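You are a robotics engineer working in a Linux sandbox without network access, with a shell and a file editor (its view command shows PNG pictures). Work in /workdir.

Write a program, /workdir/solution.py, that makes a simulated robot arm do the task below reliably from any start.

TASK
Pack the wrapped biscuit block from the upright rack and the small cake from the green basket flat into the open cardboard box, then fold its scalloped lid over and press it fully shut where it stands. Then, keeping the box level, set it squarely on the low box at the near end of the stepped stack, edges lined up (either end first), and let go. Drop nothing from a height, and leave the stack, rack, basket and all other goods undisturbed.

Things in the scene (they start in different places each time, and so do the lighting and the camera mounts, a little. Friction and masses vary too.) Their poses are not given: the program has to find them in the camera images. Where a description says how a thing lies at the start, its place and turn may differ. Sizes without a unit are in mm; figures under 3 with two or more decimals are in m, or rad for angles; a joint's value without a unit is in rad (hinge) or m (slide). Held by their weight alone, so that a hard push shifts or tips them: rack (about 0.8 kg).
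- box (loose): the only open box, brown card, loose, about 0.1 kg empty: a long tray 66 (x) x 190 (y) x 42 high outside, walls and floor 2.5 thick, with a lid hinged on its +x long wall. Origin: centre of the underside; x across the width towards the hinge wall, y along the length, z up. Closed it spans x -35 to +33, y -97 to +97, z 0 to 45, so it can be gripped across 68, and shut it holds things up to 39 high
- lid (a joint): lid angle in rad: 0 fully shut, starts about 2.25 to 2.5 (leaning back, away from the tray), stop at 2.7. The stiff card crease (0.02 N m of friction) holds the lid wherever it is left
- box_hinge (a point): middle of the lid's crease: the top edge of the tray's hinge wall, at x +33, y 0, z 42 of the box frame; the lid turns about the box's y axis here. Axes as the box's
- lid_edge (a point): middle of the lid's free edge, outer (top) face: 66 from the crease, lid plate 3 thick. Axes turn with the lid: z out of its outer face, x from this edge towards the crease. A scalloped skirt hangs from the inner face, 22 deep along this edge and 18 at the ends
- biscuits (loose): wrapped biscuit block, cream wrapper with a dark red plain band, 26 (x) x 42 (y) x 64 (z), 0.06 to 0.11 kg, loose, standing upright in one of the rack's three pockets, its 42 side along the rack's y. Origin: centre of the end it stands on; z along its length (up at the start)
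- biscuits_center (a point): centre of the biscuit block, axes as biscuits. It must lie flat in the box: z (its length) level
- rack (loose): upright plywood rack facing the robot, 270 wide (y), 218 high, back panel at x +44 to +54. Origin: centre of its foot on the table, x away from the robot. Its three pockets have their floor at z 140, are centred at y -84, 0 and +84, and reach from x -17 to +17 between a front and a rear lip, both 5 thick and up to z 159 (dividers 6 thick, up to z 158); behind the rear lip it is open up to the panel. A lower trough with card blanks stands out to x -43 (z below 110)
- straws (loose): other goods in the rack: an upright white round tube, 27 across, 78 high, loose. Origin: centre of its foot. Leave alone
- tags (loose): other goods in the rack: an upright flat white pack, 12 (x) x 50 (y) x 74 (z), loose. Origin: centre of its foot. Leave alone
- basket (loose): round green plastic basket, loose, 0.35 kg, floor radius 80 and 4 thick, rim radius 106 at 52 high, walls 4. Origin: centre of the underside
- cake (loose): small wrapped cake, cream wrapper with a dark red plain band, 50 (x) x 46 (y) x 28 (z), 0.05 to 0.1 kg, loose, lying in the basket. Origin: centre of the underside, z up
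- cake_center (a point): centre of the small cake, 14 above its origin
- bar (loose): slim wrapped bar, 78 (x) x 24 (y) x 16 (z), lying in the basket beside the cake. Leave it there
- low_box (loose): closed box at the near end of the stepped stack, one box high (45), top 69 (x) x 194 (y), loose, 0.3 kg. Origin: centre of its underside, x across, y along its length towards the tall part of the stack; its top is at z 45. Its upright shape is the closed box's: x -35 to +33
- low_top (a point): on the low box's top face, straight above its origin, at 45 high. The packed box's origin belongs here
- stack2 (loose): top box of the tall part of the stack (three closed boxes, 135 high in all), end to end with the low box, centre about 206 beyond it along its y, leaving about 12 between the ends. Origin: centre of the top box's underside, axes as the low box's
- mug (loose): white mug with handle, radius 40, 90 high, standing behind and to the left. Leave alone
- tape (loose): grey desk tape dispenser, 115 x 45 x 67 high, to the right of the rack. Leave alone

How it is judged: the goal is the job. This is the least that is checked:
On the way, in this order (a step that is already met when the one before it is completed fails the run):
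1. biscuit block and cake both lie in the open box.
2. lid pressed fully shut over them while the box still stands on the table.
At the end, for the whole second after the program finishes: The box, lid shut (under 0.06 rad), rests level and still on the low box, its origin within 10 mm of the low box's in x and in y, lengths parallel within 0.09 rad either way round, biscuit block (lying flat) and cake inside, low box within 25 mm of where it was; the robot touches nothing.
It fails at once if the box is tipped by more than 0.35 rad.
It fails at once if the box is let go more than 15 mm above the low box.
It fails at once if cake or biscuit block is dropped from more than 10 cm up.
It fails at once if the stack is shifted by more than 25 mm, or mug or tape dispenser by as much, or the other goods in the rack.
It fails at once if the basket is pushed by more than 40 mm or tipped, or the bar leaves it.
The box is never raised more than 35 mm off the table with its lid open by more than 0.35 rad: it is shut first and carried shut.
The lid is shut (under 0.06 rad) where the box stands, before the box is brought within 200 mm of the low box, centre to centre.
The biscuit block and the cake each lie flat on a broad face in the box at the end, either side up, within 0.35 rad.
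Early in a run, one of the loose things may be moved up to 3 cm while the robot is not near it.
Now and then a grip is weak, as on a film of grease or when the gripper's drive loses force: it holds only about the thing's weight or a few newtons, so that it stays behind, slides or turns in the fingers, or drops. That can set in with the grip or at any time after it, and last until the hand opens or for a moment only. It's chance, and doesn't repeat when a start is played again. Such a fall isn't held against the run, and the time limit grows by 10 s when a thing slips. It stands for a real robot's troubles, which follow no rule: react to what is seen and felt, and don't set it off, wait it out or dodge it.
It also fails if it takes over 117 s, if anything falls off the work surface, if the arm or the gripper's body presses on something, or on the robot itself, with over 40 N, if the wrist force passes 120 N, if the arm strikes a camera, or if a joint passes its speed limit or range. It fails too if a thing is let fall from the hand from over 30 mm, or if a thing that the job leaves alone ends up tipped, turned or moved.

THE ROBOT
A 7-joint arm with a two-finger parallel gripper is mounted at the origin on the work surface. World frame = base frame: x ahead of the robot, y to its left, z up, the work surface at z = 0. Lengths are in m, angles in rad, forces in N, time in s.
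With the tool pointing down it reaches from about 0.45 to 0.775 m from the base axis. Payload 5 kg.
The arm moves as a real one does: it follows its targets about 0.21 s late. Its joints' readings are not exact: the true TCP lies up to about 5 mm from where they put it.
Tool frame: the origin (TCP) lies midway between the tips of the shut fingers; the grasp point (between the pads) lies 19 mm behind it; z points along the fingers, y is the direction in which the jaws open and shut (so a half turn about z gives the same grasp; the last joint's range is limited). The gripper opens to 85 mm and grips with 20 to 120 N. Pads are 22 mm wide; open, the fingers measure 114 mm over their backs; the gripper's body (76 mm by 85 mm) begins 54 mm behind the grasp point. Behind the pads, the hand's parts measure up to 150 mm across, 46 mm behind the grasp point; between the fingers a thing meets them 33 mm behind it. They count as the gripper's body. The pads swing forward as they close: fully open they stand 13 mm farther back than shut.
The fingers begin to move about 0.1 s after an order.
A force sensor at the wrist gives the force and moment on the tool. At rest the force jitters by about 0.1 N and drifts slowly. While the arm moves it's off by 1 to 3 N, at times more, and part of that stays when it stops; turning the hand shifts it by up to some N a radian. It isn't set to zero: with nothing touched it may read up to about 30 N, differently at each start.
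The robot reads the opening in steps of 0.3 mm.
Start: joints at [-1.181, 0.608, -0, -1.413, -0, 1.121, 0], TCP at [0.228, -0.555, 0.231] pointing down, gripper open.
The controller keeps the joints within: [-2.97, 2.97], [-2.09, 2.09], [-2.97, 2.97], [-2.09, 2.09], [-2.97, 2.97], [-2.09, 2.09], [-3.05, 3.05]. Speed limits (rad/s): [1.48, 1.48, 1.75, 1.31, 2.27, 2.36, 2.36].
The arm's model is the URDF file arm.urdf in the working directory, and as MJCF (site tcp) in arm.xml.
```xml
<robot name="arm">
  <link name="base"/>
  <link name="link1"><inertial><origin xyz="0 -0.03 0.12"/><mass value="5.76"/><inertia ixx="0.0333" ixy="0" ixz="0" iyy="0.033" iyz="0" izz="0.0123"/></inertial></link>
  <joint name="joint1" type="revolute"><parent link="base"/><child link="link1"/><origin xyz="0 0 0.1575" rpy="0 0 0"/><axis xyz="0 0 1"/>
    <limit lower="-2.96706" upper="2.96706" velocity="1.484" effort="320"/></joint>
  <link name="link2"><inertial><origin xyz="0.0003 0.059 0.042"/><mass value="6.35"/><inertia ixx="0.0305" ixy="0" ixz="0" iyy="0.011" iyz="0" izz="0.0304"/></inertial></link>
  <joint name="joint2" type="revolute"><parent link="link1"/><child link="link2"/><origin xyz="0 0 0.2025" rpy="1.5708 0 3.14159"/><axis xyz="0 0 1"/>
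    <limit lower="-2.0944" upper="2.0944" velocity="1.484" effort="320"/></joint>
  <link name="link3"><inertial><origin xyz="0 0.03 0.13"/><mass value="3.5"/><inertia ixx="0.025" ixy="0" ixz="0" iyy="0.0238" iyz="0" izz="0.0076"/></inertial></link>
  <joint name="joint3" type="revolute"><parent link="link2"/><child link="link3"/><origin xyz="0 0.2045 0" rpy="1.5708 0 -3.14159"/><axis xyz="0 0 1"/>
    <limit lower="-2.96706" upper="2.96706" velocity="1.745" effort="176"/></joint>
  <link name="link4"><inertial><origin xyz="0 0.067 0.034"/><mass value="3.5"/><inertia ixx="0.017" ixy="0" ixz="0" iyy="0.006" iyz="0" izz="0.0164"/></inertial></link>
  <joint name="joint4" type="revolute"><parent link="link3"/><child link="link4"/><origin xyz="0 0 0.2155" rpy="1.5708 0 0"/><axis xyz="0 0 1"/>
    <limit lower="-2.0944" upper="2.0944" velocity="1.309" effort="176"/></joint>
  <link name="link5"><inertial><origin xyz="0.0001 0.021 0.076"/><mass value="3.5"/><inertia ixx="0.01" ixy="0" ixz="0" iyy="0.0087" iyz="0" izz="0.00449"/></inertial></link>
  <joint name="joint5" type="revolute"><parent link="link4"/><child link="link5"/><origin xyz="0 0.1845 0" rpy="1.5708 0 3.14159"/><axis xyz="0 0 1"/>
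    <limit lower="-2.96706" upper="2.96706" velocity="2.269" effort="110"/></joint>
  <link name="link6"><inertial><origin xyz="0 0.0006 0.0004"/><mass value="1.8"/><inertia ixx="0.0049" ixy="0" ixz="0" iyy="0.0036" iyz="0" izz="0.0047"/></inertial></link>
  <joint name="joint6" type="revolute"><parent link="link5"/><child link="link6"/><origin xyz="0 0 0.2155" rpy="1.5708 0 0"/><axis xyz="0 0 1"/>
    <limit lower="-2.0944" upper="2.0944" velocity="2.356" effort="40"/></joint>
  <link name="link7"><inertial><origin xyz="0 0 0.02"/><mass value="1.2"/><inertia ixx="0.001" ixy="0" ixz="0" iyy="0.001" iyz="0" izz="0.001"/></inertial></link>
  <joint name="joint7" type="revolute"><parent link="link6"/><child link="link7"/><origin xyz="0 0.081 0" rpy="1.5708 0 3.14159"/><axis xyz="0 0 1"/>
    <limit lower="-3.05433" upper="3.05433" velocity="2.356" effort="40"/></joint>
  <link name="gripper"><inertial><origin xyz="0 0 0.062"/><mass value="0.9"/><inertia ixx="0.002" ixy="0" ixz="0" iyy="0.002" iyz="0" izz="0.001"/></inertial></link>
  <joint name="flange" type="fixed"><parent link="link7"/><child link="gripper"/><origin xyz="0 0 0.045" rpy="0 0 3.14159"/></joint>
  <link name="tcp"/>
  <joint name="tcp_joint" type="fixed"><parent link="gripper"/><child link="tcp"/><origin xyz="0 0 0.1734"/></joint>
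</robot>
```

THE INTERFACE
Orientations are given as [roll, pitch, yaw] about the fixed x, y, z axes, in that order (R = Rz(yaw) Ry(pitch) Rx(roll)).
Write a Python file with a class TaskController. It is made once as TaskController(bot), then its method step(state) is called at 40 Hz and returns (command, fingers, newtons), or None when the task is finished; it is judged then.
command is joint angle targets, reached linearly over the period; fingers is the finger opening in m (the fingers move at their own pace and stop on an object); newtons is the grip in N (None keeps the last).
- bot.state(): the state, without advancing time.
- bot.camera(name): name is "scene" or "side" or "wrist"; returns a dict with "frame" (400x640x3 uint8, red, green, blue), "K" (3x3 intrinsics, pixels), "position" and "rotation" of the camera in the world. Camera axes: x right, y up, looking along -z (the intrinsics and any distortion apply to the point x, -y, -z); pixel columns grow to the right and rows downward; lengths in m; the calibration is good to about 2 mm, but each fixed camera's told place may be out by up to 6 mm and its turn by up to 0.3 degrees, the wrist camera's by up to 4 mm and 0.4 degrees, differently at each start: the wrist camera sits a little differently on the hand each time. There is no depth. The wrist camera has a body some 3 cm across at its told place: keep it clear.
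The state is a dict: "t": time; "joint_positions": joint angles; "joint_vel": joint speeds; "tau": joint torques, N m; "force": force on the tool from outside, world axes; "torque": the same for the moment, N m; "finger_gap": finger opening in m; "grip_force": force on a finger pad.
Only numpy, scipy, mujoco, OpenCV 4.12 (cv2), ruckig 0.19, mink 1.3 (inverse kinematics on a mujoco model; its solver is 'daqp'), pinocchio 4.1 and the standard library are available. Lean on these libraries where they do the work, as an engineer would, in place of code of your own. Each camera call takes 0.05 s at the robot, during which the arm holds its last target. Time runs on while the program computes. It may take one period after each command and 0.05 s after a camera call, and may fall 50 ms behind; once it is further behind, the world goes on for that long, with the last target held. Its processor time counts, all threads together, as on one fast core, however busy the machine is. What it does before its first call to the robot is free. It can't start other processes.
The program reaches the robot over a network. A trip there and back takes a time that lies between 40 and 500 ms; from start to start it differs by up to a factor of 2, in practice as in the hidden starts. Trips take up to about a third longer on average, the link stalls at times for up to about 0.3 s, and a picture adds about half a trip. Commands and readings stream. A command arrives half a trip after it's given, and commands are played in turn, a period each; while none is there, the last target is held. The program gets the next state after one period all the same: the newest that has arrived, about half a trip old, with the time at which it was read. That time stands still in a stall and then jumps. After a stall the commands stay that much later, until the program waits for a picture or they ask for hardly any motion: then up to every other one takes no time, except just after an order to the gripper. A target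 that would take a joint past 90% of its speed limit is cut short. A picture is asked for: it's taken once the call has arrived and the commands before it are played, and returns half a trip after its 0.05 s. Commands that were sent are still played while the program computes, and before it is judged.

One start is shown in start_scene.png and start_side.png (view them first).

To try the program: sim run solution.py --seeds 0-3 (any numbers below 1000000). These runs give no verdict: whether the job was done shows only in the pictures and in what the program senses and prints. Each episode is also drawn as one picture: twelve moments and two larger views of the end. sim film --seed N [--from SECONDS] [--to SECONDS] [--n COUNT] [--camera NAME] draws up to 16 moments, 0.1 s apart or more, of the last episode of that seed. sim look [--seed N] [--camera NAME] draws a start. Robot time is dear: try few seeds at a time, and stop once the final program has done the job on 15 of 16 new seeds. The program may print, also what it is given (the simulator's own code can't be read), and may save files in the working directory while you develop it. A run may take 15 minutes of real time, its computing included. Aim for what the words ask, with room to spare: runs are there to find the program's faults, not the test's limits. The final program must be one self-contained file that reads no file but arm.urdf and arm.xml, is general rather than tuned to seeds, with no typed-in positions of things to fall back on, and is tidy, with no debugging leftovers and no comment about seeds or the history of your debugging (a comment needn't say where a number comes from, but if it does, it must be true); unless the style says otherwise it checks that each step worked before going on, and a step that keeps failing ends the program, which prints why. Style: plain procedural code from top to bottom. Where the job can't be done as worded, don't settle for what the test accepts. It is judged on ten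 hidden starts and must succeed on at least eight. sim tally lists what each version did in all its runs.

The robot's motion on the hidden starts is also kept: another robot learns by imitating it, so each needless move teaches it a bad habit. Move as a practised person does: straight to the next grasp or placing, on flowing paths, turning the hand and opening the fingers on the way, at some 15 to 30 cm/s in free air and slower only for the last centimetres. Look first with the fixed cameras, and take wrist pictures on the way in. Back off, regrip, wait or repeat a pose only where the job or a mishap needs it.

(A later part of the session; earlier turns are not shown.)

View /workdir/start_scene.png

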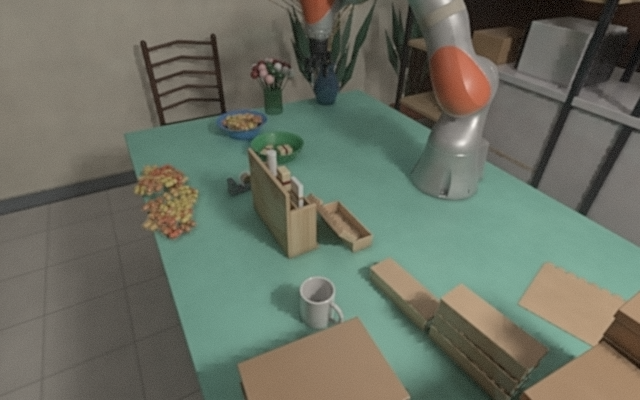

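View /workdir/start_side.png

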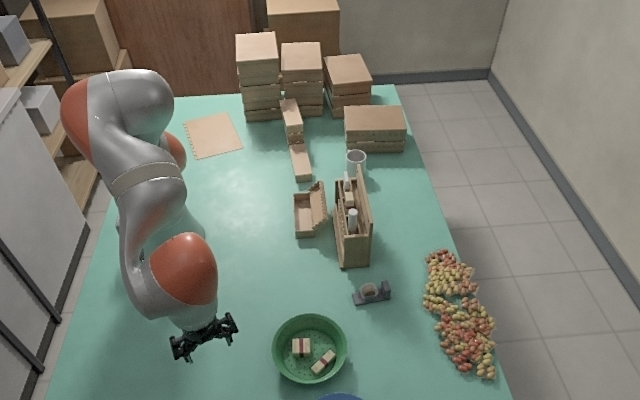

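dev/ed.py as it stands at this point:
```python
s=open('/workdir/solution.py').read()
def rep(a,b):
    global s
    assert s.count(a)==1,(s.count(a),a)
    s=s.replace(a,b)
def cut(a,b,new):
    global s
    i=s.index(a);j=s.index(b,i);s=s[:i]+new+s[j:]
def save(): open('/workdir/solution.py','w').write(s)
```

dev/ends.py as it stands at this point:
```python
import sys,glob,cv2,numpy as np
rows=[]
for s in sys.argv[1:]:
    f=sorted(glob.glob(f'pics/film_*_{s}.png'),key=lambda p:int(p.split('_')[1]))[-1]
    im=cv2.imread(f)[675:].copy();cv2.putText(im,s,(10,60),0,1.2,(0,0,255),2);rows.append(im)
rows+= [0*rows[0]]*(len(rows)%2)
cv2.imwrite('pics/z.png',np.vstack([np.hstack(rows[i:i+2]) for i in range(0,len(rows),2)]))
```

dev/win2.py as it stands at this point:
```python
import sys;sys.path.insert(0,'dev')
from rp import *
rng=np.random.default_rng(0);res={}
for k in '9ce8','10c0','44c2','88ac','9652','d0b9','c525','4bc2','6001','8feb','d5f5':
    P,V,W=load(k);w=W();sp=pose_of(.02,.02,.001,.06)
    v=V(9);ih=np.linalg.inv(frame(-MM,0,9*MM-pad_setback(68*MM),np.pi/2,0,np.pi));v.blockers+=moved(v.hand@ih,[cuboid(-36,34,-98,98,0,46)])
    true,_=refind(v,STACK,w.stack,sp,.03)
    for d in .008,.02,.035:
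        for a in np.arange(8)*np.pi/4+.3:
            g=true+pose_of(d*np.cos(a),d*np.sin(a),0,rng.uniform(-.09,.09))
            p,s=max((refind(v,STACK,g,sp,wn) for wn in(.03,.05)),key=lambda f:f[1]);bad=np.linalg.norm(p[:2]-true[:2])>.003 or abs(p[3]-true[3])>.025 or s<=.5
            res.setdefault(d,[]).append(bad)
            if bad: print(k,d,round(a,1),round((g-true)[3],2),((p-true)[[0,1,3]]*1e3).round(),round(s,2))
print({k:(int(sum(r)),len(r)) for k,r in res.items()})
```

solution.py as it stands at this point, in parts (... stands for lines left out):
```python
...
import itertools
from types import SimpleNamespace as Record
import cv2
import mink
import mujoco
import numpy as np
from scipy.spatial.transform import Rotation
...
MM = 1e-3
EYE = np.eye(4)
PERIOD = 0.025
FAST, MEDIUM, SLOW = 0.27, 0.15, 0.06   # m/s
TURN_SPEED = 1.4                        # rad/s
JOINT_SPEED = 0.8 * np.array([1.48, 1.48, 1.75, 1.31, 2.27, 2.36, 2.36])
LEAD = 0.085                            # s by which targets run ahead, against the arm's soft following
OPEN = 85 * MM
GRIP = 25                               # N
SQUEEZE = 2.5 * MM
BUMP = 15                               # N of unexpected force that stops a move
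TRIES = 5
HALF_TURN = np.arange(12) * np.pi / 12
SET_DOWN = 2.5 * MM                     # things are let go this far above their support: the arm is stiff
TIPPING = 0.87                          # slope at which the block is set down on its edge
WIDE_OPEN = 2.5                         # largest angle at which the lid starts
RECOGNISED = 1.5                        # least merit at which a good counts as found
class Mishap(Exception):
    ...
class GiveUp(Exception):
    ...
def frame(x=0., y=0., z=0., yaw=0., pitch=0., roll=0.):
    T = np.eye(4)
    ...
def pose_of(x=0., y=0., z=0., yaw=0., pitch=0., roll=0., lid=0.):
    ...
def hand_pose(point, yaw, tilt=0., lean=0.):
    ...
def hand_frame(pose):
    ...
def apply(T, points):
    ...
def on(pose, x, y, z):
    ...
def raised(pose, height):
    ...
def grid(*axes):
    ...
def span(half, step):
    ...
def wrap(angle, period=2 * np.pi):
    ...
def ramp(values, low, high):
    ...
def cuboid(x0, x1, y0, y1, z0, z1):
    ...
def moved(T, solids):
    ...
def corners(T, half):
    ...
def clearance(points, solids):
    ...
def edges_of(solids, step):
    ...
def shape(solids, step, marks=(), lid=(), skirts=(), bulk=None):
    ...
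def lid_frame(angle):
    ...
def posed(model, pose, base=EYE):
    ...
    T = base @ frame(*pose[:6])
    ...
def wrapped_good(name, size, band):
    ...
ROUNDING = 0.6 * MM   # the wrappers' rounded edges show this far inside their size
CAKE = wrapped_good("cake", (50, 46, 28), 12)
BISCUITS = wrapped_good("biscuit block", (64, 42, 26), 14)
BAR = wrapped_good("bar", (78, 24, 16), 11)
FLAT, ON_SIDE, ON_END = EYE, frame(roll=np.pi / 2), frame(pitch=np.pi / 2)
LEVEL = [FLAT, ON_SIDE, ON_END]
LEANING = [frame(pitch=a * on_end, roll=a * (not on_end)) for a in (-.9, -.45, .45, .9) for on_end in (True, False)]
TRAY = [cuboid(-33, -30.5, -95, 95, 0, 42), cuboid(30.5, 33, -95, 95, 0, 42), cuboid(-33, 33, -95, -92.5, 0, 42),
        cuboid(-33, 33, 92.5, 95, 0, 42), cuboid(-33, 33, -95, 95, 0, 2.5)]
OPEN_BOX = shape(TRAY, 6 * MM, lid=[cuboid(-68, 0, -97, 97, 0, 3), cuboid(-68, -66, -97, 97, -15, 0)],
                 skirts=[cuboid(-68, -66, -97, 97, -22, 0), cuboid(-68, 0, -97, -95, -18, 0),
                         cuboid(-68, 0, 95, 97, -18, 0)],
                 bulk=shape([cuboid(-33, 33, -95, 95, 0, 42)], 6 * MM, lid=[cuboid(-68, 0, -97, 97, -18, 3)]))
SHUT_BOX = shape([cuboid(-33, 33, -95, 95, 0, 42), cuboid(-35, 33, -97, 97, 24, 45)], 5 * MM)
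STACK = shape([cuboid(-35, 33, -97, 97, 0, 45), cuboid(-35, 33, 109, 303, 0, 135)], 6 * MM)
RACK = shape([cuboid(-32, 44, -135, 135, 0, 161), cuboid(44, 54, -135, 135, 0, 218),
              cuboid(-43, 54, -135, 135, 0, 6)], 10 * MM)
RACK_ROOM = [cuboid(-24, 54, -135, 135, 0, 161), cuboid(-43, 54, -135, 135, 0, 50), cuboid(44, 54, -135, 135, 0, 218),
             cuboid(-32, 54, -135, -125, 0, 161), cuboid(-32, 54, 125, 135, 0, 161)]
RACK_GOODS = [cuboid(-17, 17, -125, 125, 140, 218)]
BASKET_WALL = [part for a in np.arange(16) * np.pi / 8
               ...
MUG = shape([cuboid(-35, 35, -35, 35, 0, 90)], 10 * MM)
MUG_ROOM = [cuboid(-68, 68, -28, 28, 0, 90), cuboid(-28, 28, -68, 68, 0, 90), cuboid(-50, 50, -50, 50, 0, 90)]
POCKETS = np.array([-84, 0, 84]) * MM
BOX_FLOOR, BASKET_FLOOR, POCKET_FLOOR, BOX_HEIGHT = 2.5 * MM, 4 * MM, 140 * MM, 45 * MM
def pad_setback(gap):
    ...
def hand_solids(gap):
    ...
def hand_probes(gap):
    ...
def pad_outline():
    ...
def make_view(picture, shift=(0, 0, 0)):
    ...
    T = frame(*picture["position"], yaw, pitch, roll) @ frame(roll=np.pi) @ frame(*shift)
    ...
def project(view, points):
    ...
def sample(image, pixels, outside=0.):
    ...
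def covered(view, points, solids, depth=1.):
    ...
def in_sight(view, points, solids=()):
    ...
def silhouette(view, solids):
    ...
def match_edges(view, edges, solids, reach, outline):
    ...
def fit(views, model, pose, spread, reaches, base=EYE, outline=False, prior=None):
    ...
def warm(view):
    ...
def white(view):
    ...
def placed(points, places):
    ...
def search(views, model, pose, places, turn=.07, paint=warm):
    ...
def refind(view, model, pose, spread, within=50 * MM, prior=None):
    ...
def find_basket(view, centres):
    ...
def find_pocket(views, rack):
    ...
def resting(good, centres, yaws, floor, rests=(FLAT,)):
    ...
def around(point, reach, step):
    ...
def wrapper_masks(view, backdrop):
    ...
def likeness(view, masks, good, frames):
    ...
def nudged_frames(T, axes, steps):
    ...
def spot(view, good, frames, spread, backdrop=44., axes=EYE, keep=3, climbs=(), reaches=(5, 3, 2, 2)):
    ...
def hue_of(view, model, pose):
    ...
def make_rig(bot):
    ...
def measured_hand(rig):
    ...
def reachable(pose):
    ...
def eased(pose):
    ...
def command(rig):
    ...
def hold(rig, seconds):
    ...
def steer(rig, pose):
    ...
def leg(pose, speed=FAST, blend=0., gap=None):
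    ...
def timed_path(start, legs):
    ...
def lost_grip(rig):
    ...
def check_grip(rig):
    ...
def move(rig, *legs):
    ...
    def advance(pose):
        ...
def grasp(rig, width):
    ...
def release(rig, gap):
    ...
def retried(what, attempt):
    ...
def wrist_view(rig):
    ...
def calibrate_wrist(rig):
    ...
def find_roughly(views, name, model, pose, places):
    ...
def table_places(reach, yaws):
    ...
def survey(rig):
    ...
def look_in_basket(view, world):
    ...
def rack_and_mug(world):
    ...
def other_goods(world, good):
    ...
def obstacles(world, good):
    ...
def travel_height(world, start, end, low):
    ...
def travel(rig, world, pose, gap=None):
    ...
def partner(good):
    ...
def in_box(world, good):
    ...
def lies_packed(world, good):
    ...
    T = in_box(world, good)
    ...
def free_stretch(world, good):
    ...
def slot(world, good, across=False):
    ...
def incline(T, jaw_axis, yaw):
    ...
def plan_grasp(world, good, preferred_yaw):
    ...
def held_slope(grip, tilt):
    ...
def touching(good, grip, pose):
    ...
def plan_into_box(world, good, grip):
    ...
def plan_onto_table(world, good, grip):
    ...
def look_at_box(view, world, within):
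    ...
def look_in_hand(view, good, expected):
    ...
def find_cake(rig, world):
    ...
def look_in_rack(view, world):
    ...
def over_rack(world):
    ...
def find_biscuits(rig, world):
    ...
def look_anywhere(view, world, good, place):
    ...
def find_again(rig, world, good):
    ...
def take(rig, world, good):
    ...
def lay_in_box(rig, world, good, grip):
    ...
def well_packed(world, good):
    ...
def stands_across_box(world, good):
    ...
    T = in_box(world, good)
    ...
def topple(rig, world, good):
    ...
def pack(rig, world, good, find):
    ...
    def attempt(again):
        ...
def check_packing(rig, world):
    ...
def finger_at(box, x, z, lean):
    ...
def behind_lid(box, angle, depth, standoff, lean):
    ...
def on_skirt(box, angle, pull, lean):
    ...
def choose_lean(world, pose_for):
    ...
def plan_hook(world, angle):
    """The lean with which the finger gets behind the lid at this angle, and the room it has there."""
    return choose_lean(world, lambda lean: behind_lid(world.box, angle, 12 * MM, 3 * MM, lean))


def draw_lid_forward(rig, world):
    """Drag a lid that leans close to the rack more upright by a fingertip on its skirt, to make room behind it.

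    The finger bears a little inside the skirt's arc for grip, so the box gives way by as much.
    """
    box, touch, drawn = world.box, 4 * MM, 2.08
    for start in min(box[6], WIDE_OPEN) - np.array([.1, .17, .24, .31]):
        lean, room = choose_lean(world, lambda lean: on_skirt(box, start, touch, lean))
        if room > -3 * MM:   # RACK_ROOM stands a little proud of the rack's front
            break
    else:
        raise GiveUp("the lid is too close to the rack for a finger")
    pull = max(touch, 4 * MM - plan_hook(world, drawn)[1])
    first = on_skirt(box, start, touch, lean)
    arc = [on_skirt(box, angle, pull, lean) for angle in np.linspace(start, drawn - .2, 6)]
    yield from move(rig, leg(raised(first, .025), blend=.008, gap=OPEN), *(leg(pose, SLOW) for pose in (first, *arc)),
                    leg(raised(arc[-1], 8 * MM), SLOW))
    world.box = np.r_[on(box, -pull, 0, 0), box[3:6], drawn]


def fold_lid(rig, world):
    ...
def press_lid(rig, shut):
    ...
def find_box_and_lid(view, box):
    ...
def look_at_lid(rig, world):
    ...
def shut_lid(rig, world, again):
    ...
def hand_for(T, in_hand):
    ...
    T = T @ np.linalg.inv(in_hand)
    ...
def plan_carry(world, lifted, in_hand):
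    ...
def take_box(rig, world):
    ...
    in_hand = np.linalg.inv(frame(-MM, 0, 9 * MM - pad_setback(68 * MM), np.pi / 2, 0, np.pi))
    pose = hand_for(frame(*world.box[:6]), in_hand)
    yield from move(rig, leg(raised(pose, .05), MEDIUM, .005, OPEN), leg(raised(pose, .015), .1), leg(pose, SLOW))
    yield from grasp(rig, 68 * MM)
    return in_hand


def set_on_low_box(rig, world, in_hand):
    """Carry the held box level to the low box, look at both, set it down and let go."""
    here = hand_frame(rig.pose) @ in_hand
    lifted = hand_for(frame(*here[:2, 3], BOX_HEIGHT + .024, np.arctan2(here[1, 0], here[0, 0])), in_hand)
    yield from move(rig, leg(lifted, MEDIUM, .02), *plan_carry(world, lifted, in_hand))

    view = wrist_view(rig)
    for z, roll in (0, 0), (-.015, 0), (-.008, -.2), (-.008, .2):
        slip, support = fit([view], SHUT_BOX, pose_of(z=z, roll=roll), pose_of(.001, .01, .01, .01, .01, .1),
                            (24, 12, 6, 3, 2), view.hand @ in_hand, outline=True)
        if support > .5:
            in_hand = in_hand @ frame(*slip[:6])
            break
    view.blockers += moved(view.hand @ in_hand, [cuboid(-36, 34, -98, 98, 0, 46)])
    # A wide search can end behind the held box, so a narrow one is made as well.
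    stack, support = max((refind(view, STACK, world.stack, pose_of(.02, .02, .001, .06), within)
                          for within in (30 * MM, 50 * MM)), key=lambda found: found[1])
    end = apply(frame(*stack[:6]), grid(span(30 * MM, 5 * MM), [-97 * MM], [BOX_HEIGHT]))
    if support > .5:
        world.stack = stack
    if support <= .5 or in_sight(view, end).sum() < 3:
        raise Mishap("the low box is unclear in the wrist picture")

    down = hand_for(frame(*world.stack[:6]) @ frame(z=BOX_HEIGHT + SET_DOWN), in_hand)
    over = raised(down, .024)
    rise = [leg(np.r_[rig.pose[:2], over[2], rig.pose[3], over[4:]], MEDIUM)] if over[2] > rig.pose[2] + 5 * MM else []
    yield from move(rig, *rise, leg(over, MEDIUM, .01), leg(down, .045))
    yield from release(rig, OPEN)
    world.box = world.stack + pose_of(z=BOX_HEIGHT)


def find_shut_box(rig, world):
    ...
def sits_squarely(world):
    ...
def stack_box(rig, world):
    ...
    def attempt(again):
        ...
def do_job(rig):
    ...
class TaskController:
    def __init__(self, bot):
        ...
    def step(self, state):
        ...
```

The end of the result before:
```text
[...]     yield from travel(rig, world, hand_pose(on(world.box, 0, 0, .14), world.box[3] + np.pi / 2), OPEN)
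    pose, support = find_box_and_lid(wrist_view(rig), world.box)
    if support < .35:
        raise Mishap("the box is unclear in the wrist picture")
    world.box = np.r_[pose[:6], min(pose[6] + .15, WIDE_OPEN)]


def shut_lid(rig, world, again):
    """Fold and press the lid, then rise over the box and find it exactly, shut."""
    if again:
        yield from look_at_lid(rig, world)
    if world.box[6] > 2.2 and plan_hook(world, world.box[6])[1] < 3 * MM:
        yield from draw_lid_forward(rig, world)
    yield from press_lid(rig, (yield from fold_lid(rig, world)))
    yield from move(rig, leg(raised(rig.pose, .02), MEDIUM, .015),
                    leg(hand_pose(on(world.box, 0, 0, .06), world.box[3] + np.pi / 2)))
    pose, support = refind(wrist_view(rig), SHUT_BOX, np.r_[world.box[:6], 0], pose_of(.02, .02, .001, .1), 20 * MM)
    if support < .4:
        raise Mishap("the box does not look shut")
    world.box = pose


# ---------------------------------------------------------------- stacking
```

```bash
cd /workdir; python - <<'EOF'
import sys;sys.path.insert(0,'dev');from ed import *
cut("    # A wide search can end behind","    end = apply(","    stack, support = find_low_box(view, world.stack)\n")
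rep('''def set_on_low_box(''','''def find_low_box(view, rough):
    """Pose and support of the stack, from the corner of the low box that shows beside the held one.

    A wide search can end behind the held box, so a narrow one is made too. The last one settles the short end.
    """
    spread = pose_of(.02, .02, .001, .06)
    found = [refind(view, STACK, rough, spread, within) for within in (30 * MM, 50 * MM)]
    found.append(refind(view, STACK, max(found, key=lambda result: result[1])[0], spread, 20 * MM))
    return max(found, key=lambda result: result[1])


def set_on_low_box(''')
rep("so the box gives way by as much.","so the box gives way by some millimetres.")
save()
EOF
sed -i 's/max((refind(v,STACK,g,sp,wn) for wn in(.03,.05)),key=lambda f:f\[1\])/find_low_box(v,g)/' dev/win2.py; python dev/win2.py; cp solution.py dev/sol_v17.py
sim run solution.py --seeds 400-403 | grep -v "printed\|drawn" | sed 's/(forces.*limit)//'; sim tally | tail -1; python dev/ends.py 400 401 402 403
```

View /workdir/pics/z.png

```text
{0.008: (0, 88), 0.02: (0, 88), 0.035: (0, 88)}
seed 400: ran (32.12 s, 0.75 s of it while the program computed)
  peaks : {'wrist_N': 10.7, 'joint_speed': 0.67}
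    The packed box stands on the low box.
seed 401: ran (34.5 s, 0.82 s of it while the program computed)
  peaks : {'wrist_N': 12.57, 'joint_speed': 0.53}
    The packed box stands on the low box.
seed 402: ran (31.77 s, 0.77 s of it while the program computed)
  peaks : {'wrist_N': 10.51, 'joint_speed': 0.59}
    The packed box stands on the low box.
seed 403: ran (32.87 s, 0.68 s of it while the program computed)
  peaks : {'wrist_N': 13.36, 'joint_speed': 0.6}
    The packed box stands on the low box.
4 run
version 17, solution.py as it stands: 4 runs, on seeds 400-403; peak wrist force 13 N, highest fall 1 mm, largest shift of a thing to be left alone 0 mm
```

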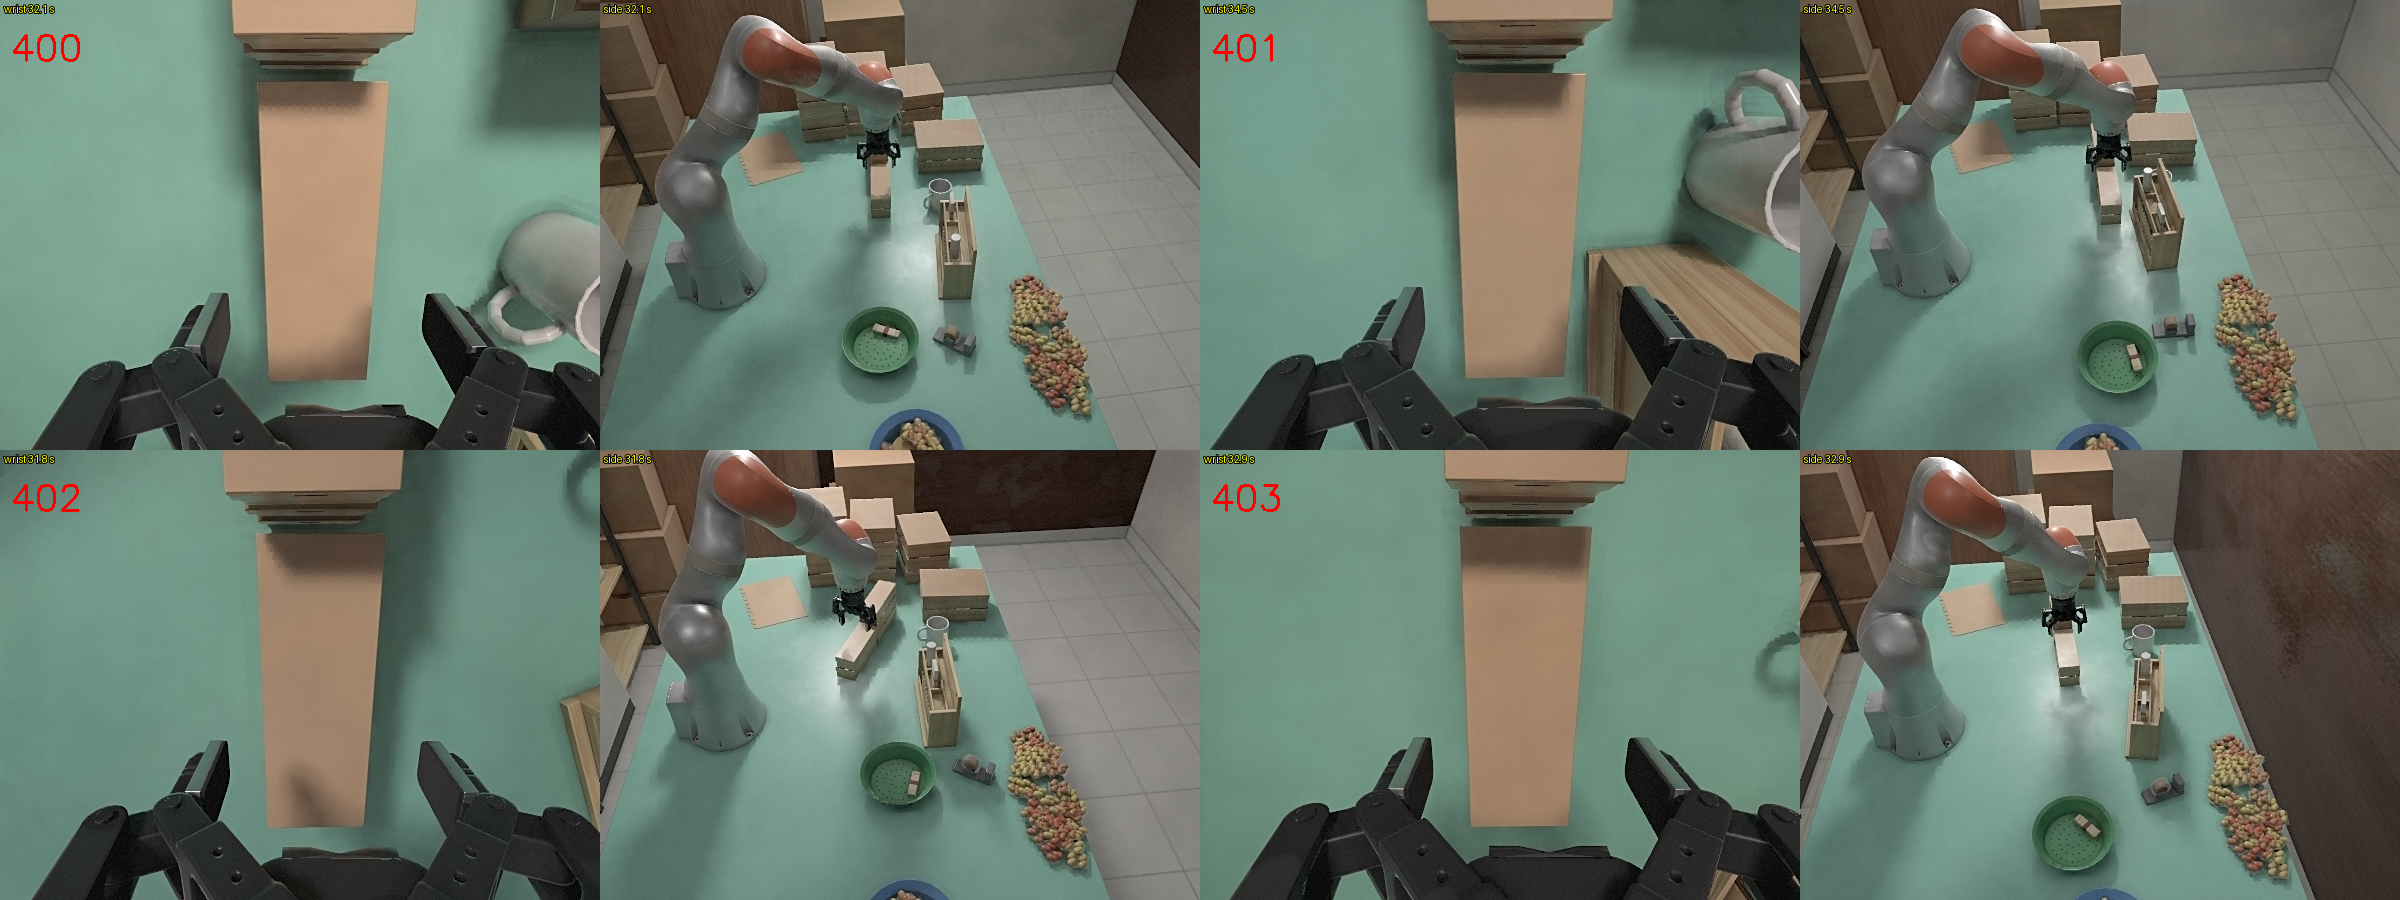

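```bash
cd /workdir; sim run solution.py --seeds 404-407 | grep -v "printed\|drawn" | sed 's/(forces.*limit)//'; sim tally | tail -1; python dev/ends.py 404 405 406 407
```

View /workdir/pics/z.png

```text
seed 404: ran (32.94 s, 0.88 s of it while the program computed)
  peaks : {'wrist_N': 11.89, 'joint_speed': 0.6}
    The packed box stands on the low box.
seed 405: ran (34.07 s, 0.69 s of it while the program computed)
  peaks : {'wrist_N': 11.97, 'joint_speed': 0.53}
    The packed box stands on the low box.
seed 406: ran (34.05 s, 0.76 s of it while the program computed)
  peaks : {'wrist_N': 14.16, 'joint_speed': 0.5}
    The packed box stands on the low box.
seed 407: ran (31.61 s, 0.82 s of it while the program computed)
  peaks : {'wrist_N': 11.86, 'joint_speed': 0.52}
    The packed box stands on the low box.
4 run
version 17, solution.py as it stands: 8 runs, on seeds 400-407; peak wrist force 14 N, highest fall 1 mm, largest shift of a thing to be left alone 0 mm
```

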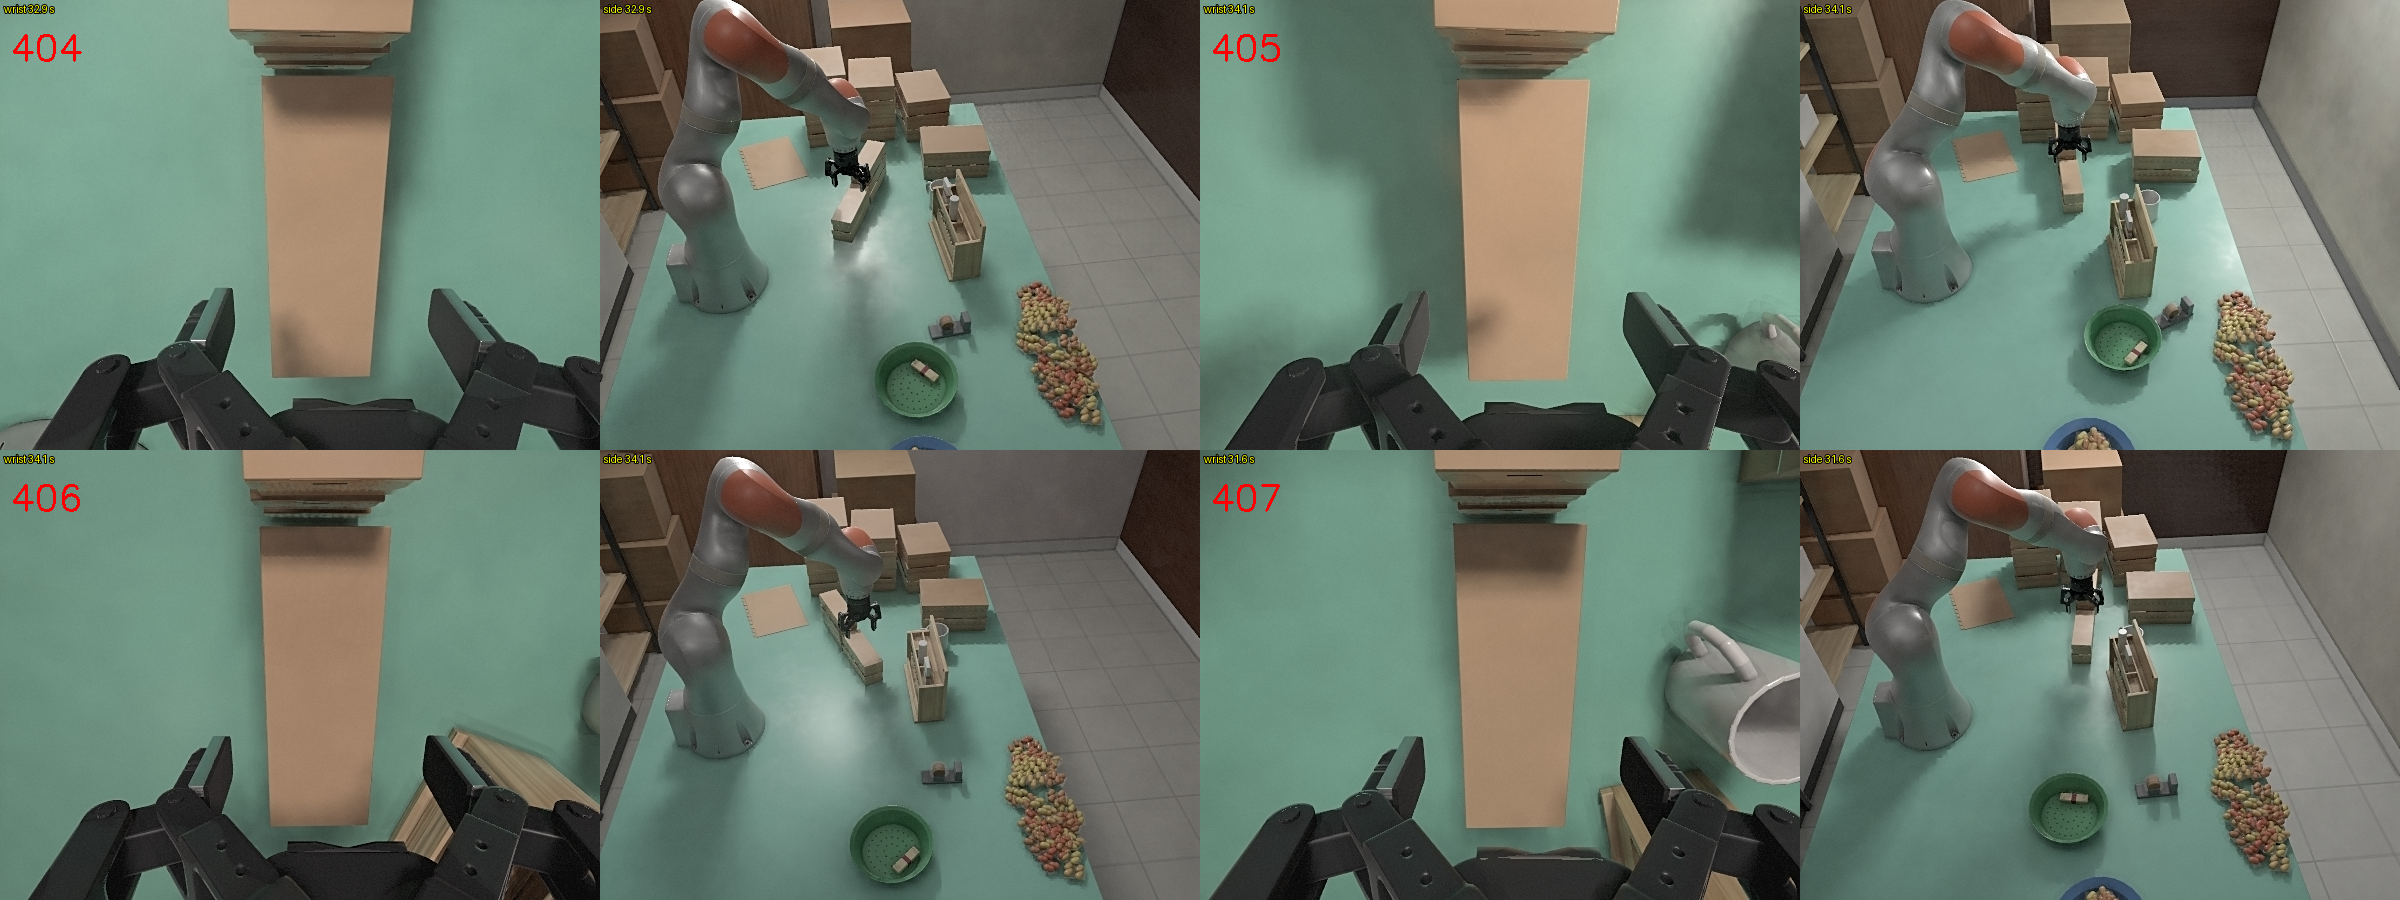

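```bash
cd /workdir; sim run solution.py --seeds 408-411 | grep -v "printed\|drawn" | sed 's/(forces.*limit)//'; sim tally | tail -1; python dev/ends.py 408 409 410 411
```

View /workdir/pics/z.png

```text
seed 408: ran (32.93 s, 0.65 s of it while the program computed)
  peaks : {'wrist_N': 10.95, 'joint_speed': 0.57}
    The packed box stands on the low box.
seed 409: ran (30.27 s, 0.75 s of it while the program computed)
  peaks : {'wrist_N': 8.87, 'joint_speed': 0.54}
    The packed box stands on the low box.
seed 410: ran (31.27 s, 0.75 s of it while the program computed)
  peaks : {'wrist_N': 10.32, 'joint_speed': 0.64}
    The packed box stands on the low box.
seed 411: ran (32.5 s, 0.81 s of it while the program computed)
  peaks : {'wrist_N': 9.38, 'joint_speed': 0.52}
    The packed box stands on the low box.
4 run
version 17, solution.py as it stands: 12 runs, on seeds 400-411; peak wrist force 14 N, highest fall 1 mm, largest shift of a thing to be left alone 0 mm
```

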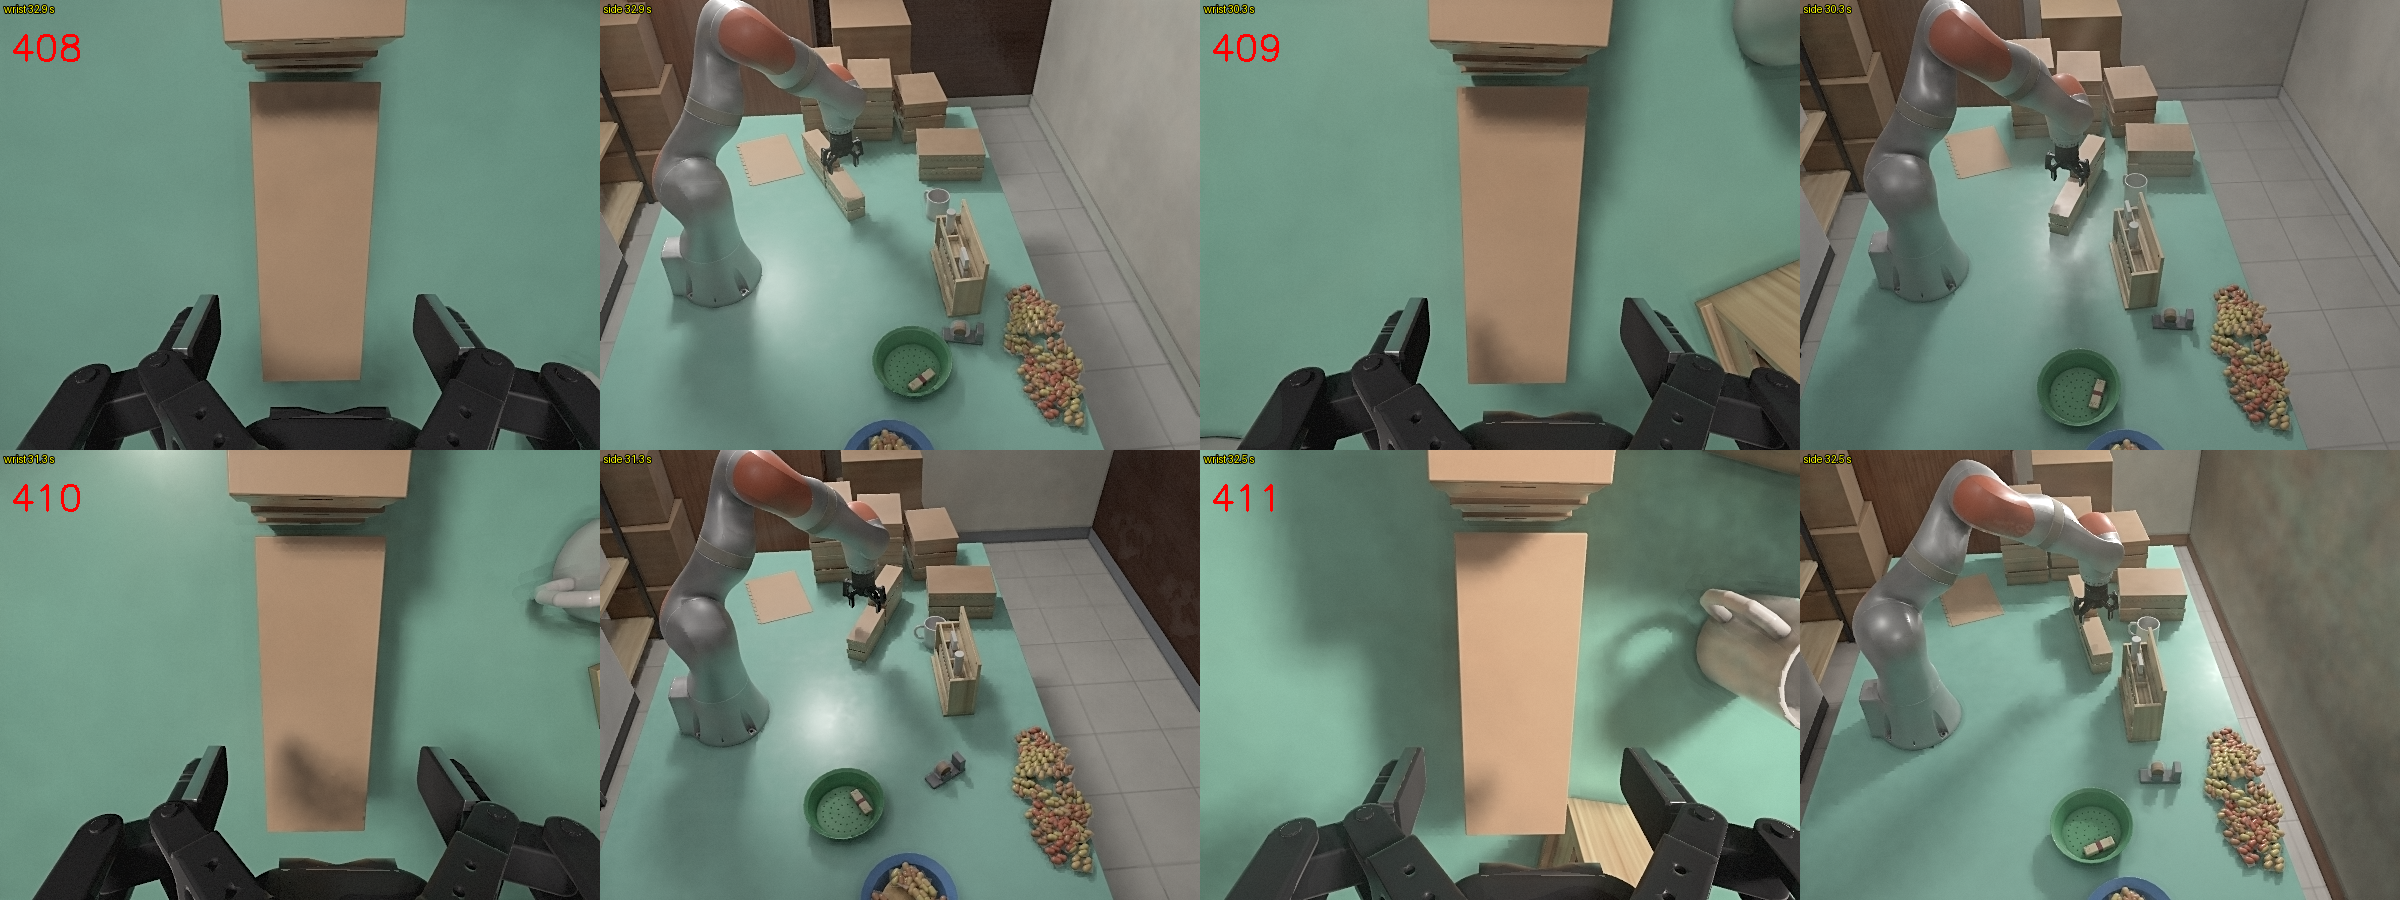

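```bash
cd /workdir; sim run solution.py --seeds 412-415 | grep -v "printed\|drawn" | sed 's/(forces.*limit)//'; sim tally | tail -1; python dev/ends.py 412 413 414 415; cmp solution.py dev/sol_v17.py && wc -l solution.py
```

View /workdir/pics/z.png

```text
seed 412: ran (33.1 s, 0.73 s of it while the program computed)
  peaks : {'wrist_N': 11.64, 'joint_speed': 0.48}
    The packed box stands on the low box.
seed 413: ran (38.61 s, 1.57 s of it while the program computed)
  peaks : {'wrist_N': 22.37, 'joint_speed': 0.72}
    While packing the biscuit block: it is unclear in the wrist picture.
    The packed box stands on the low box.
seed 414: ran (33.0 s, 0.68 s of it while the program computed)
  peaks : {'wrist_N': 18.98, 'joint_speed': 0.56}
    The packed box stands on the low box.
seed 415: ran (31.37 s, 0.85 s of it while the program computed)
  peaks : {'wrist_N': 10.04, 'joint_speed': 0.66}
    The packed box stands on the low box.
4 run
version 17, solution.py as it stands: 16 runs, on seeds 400-415; peak wrist force 22 N, highest fall 1 mm, largest shift of a thing to be left alone 0 mm
1410 solution.py
```

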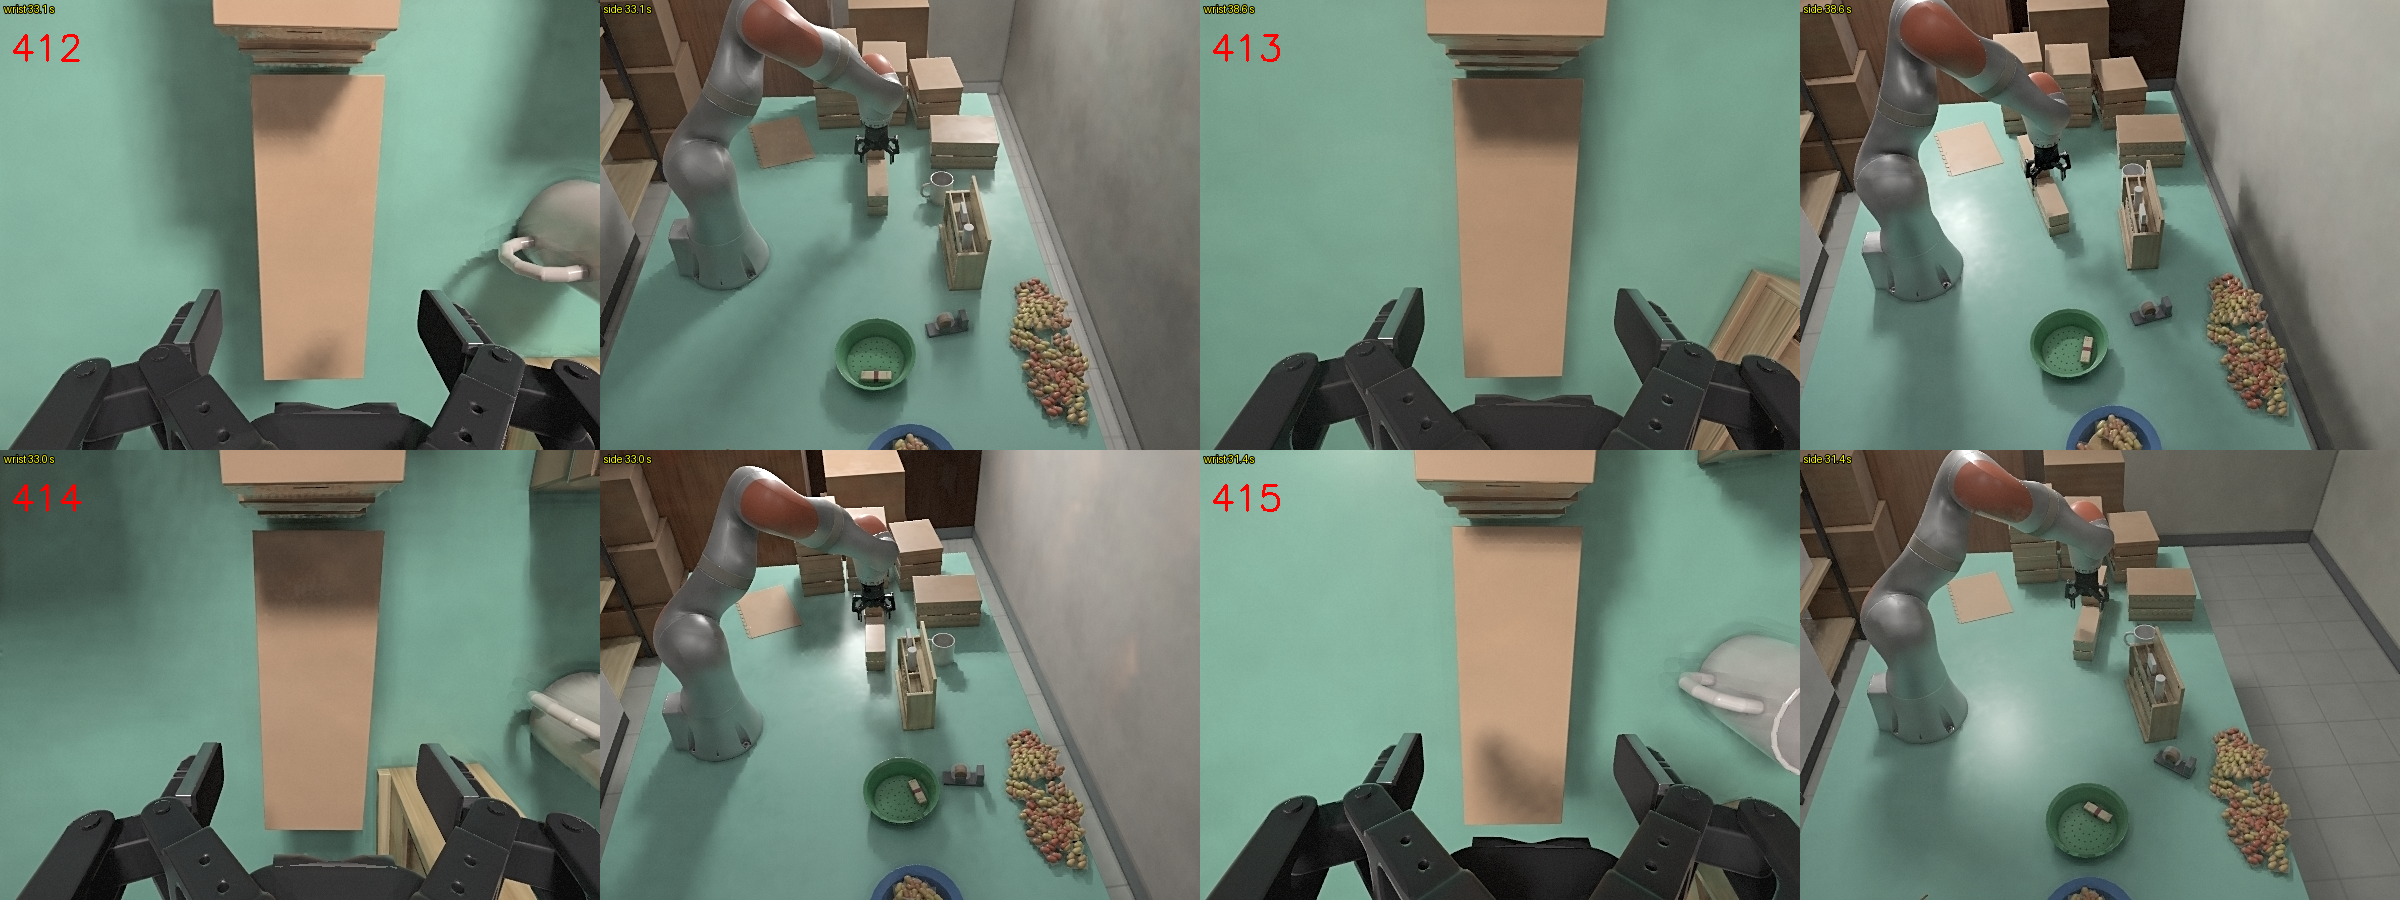

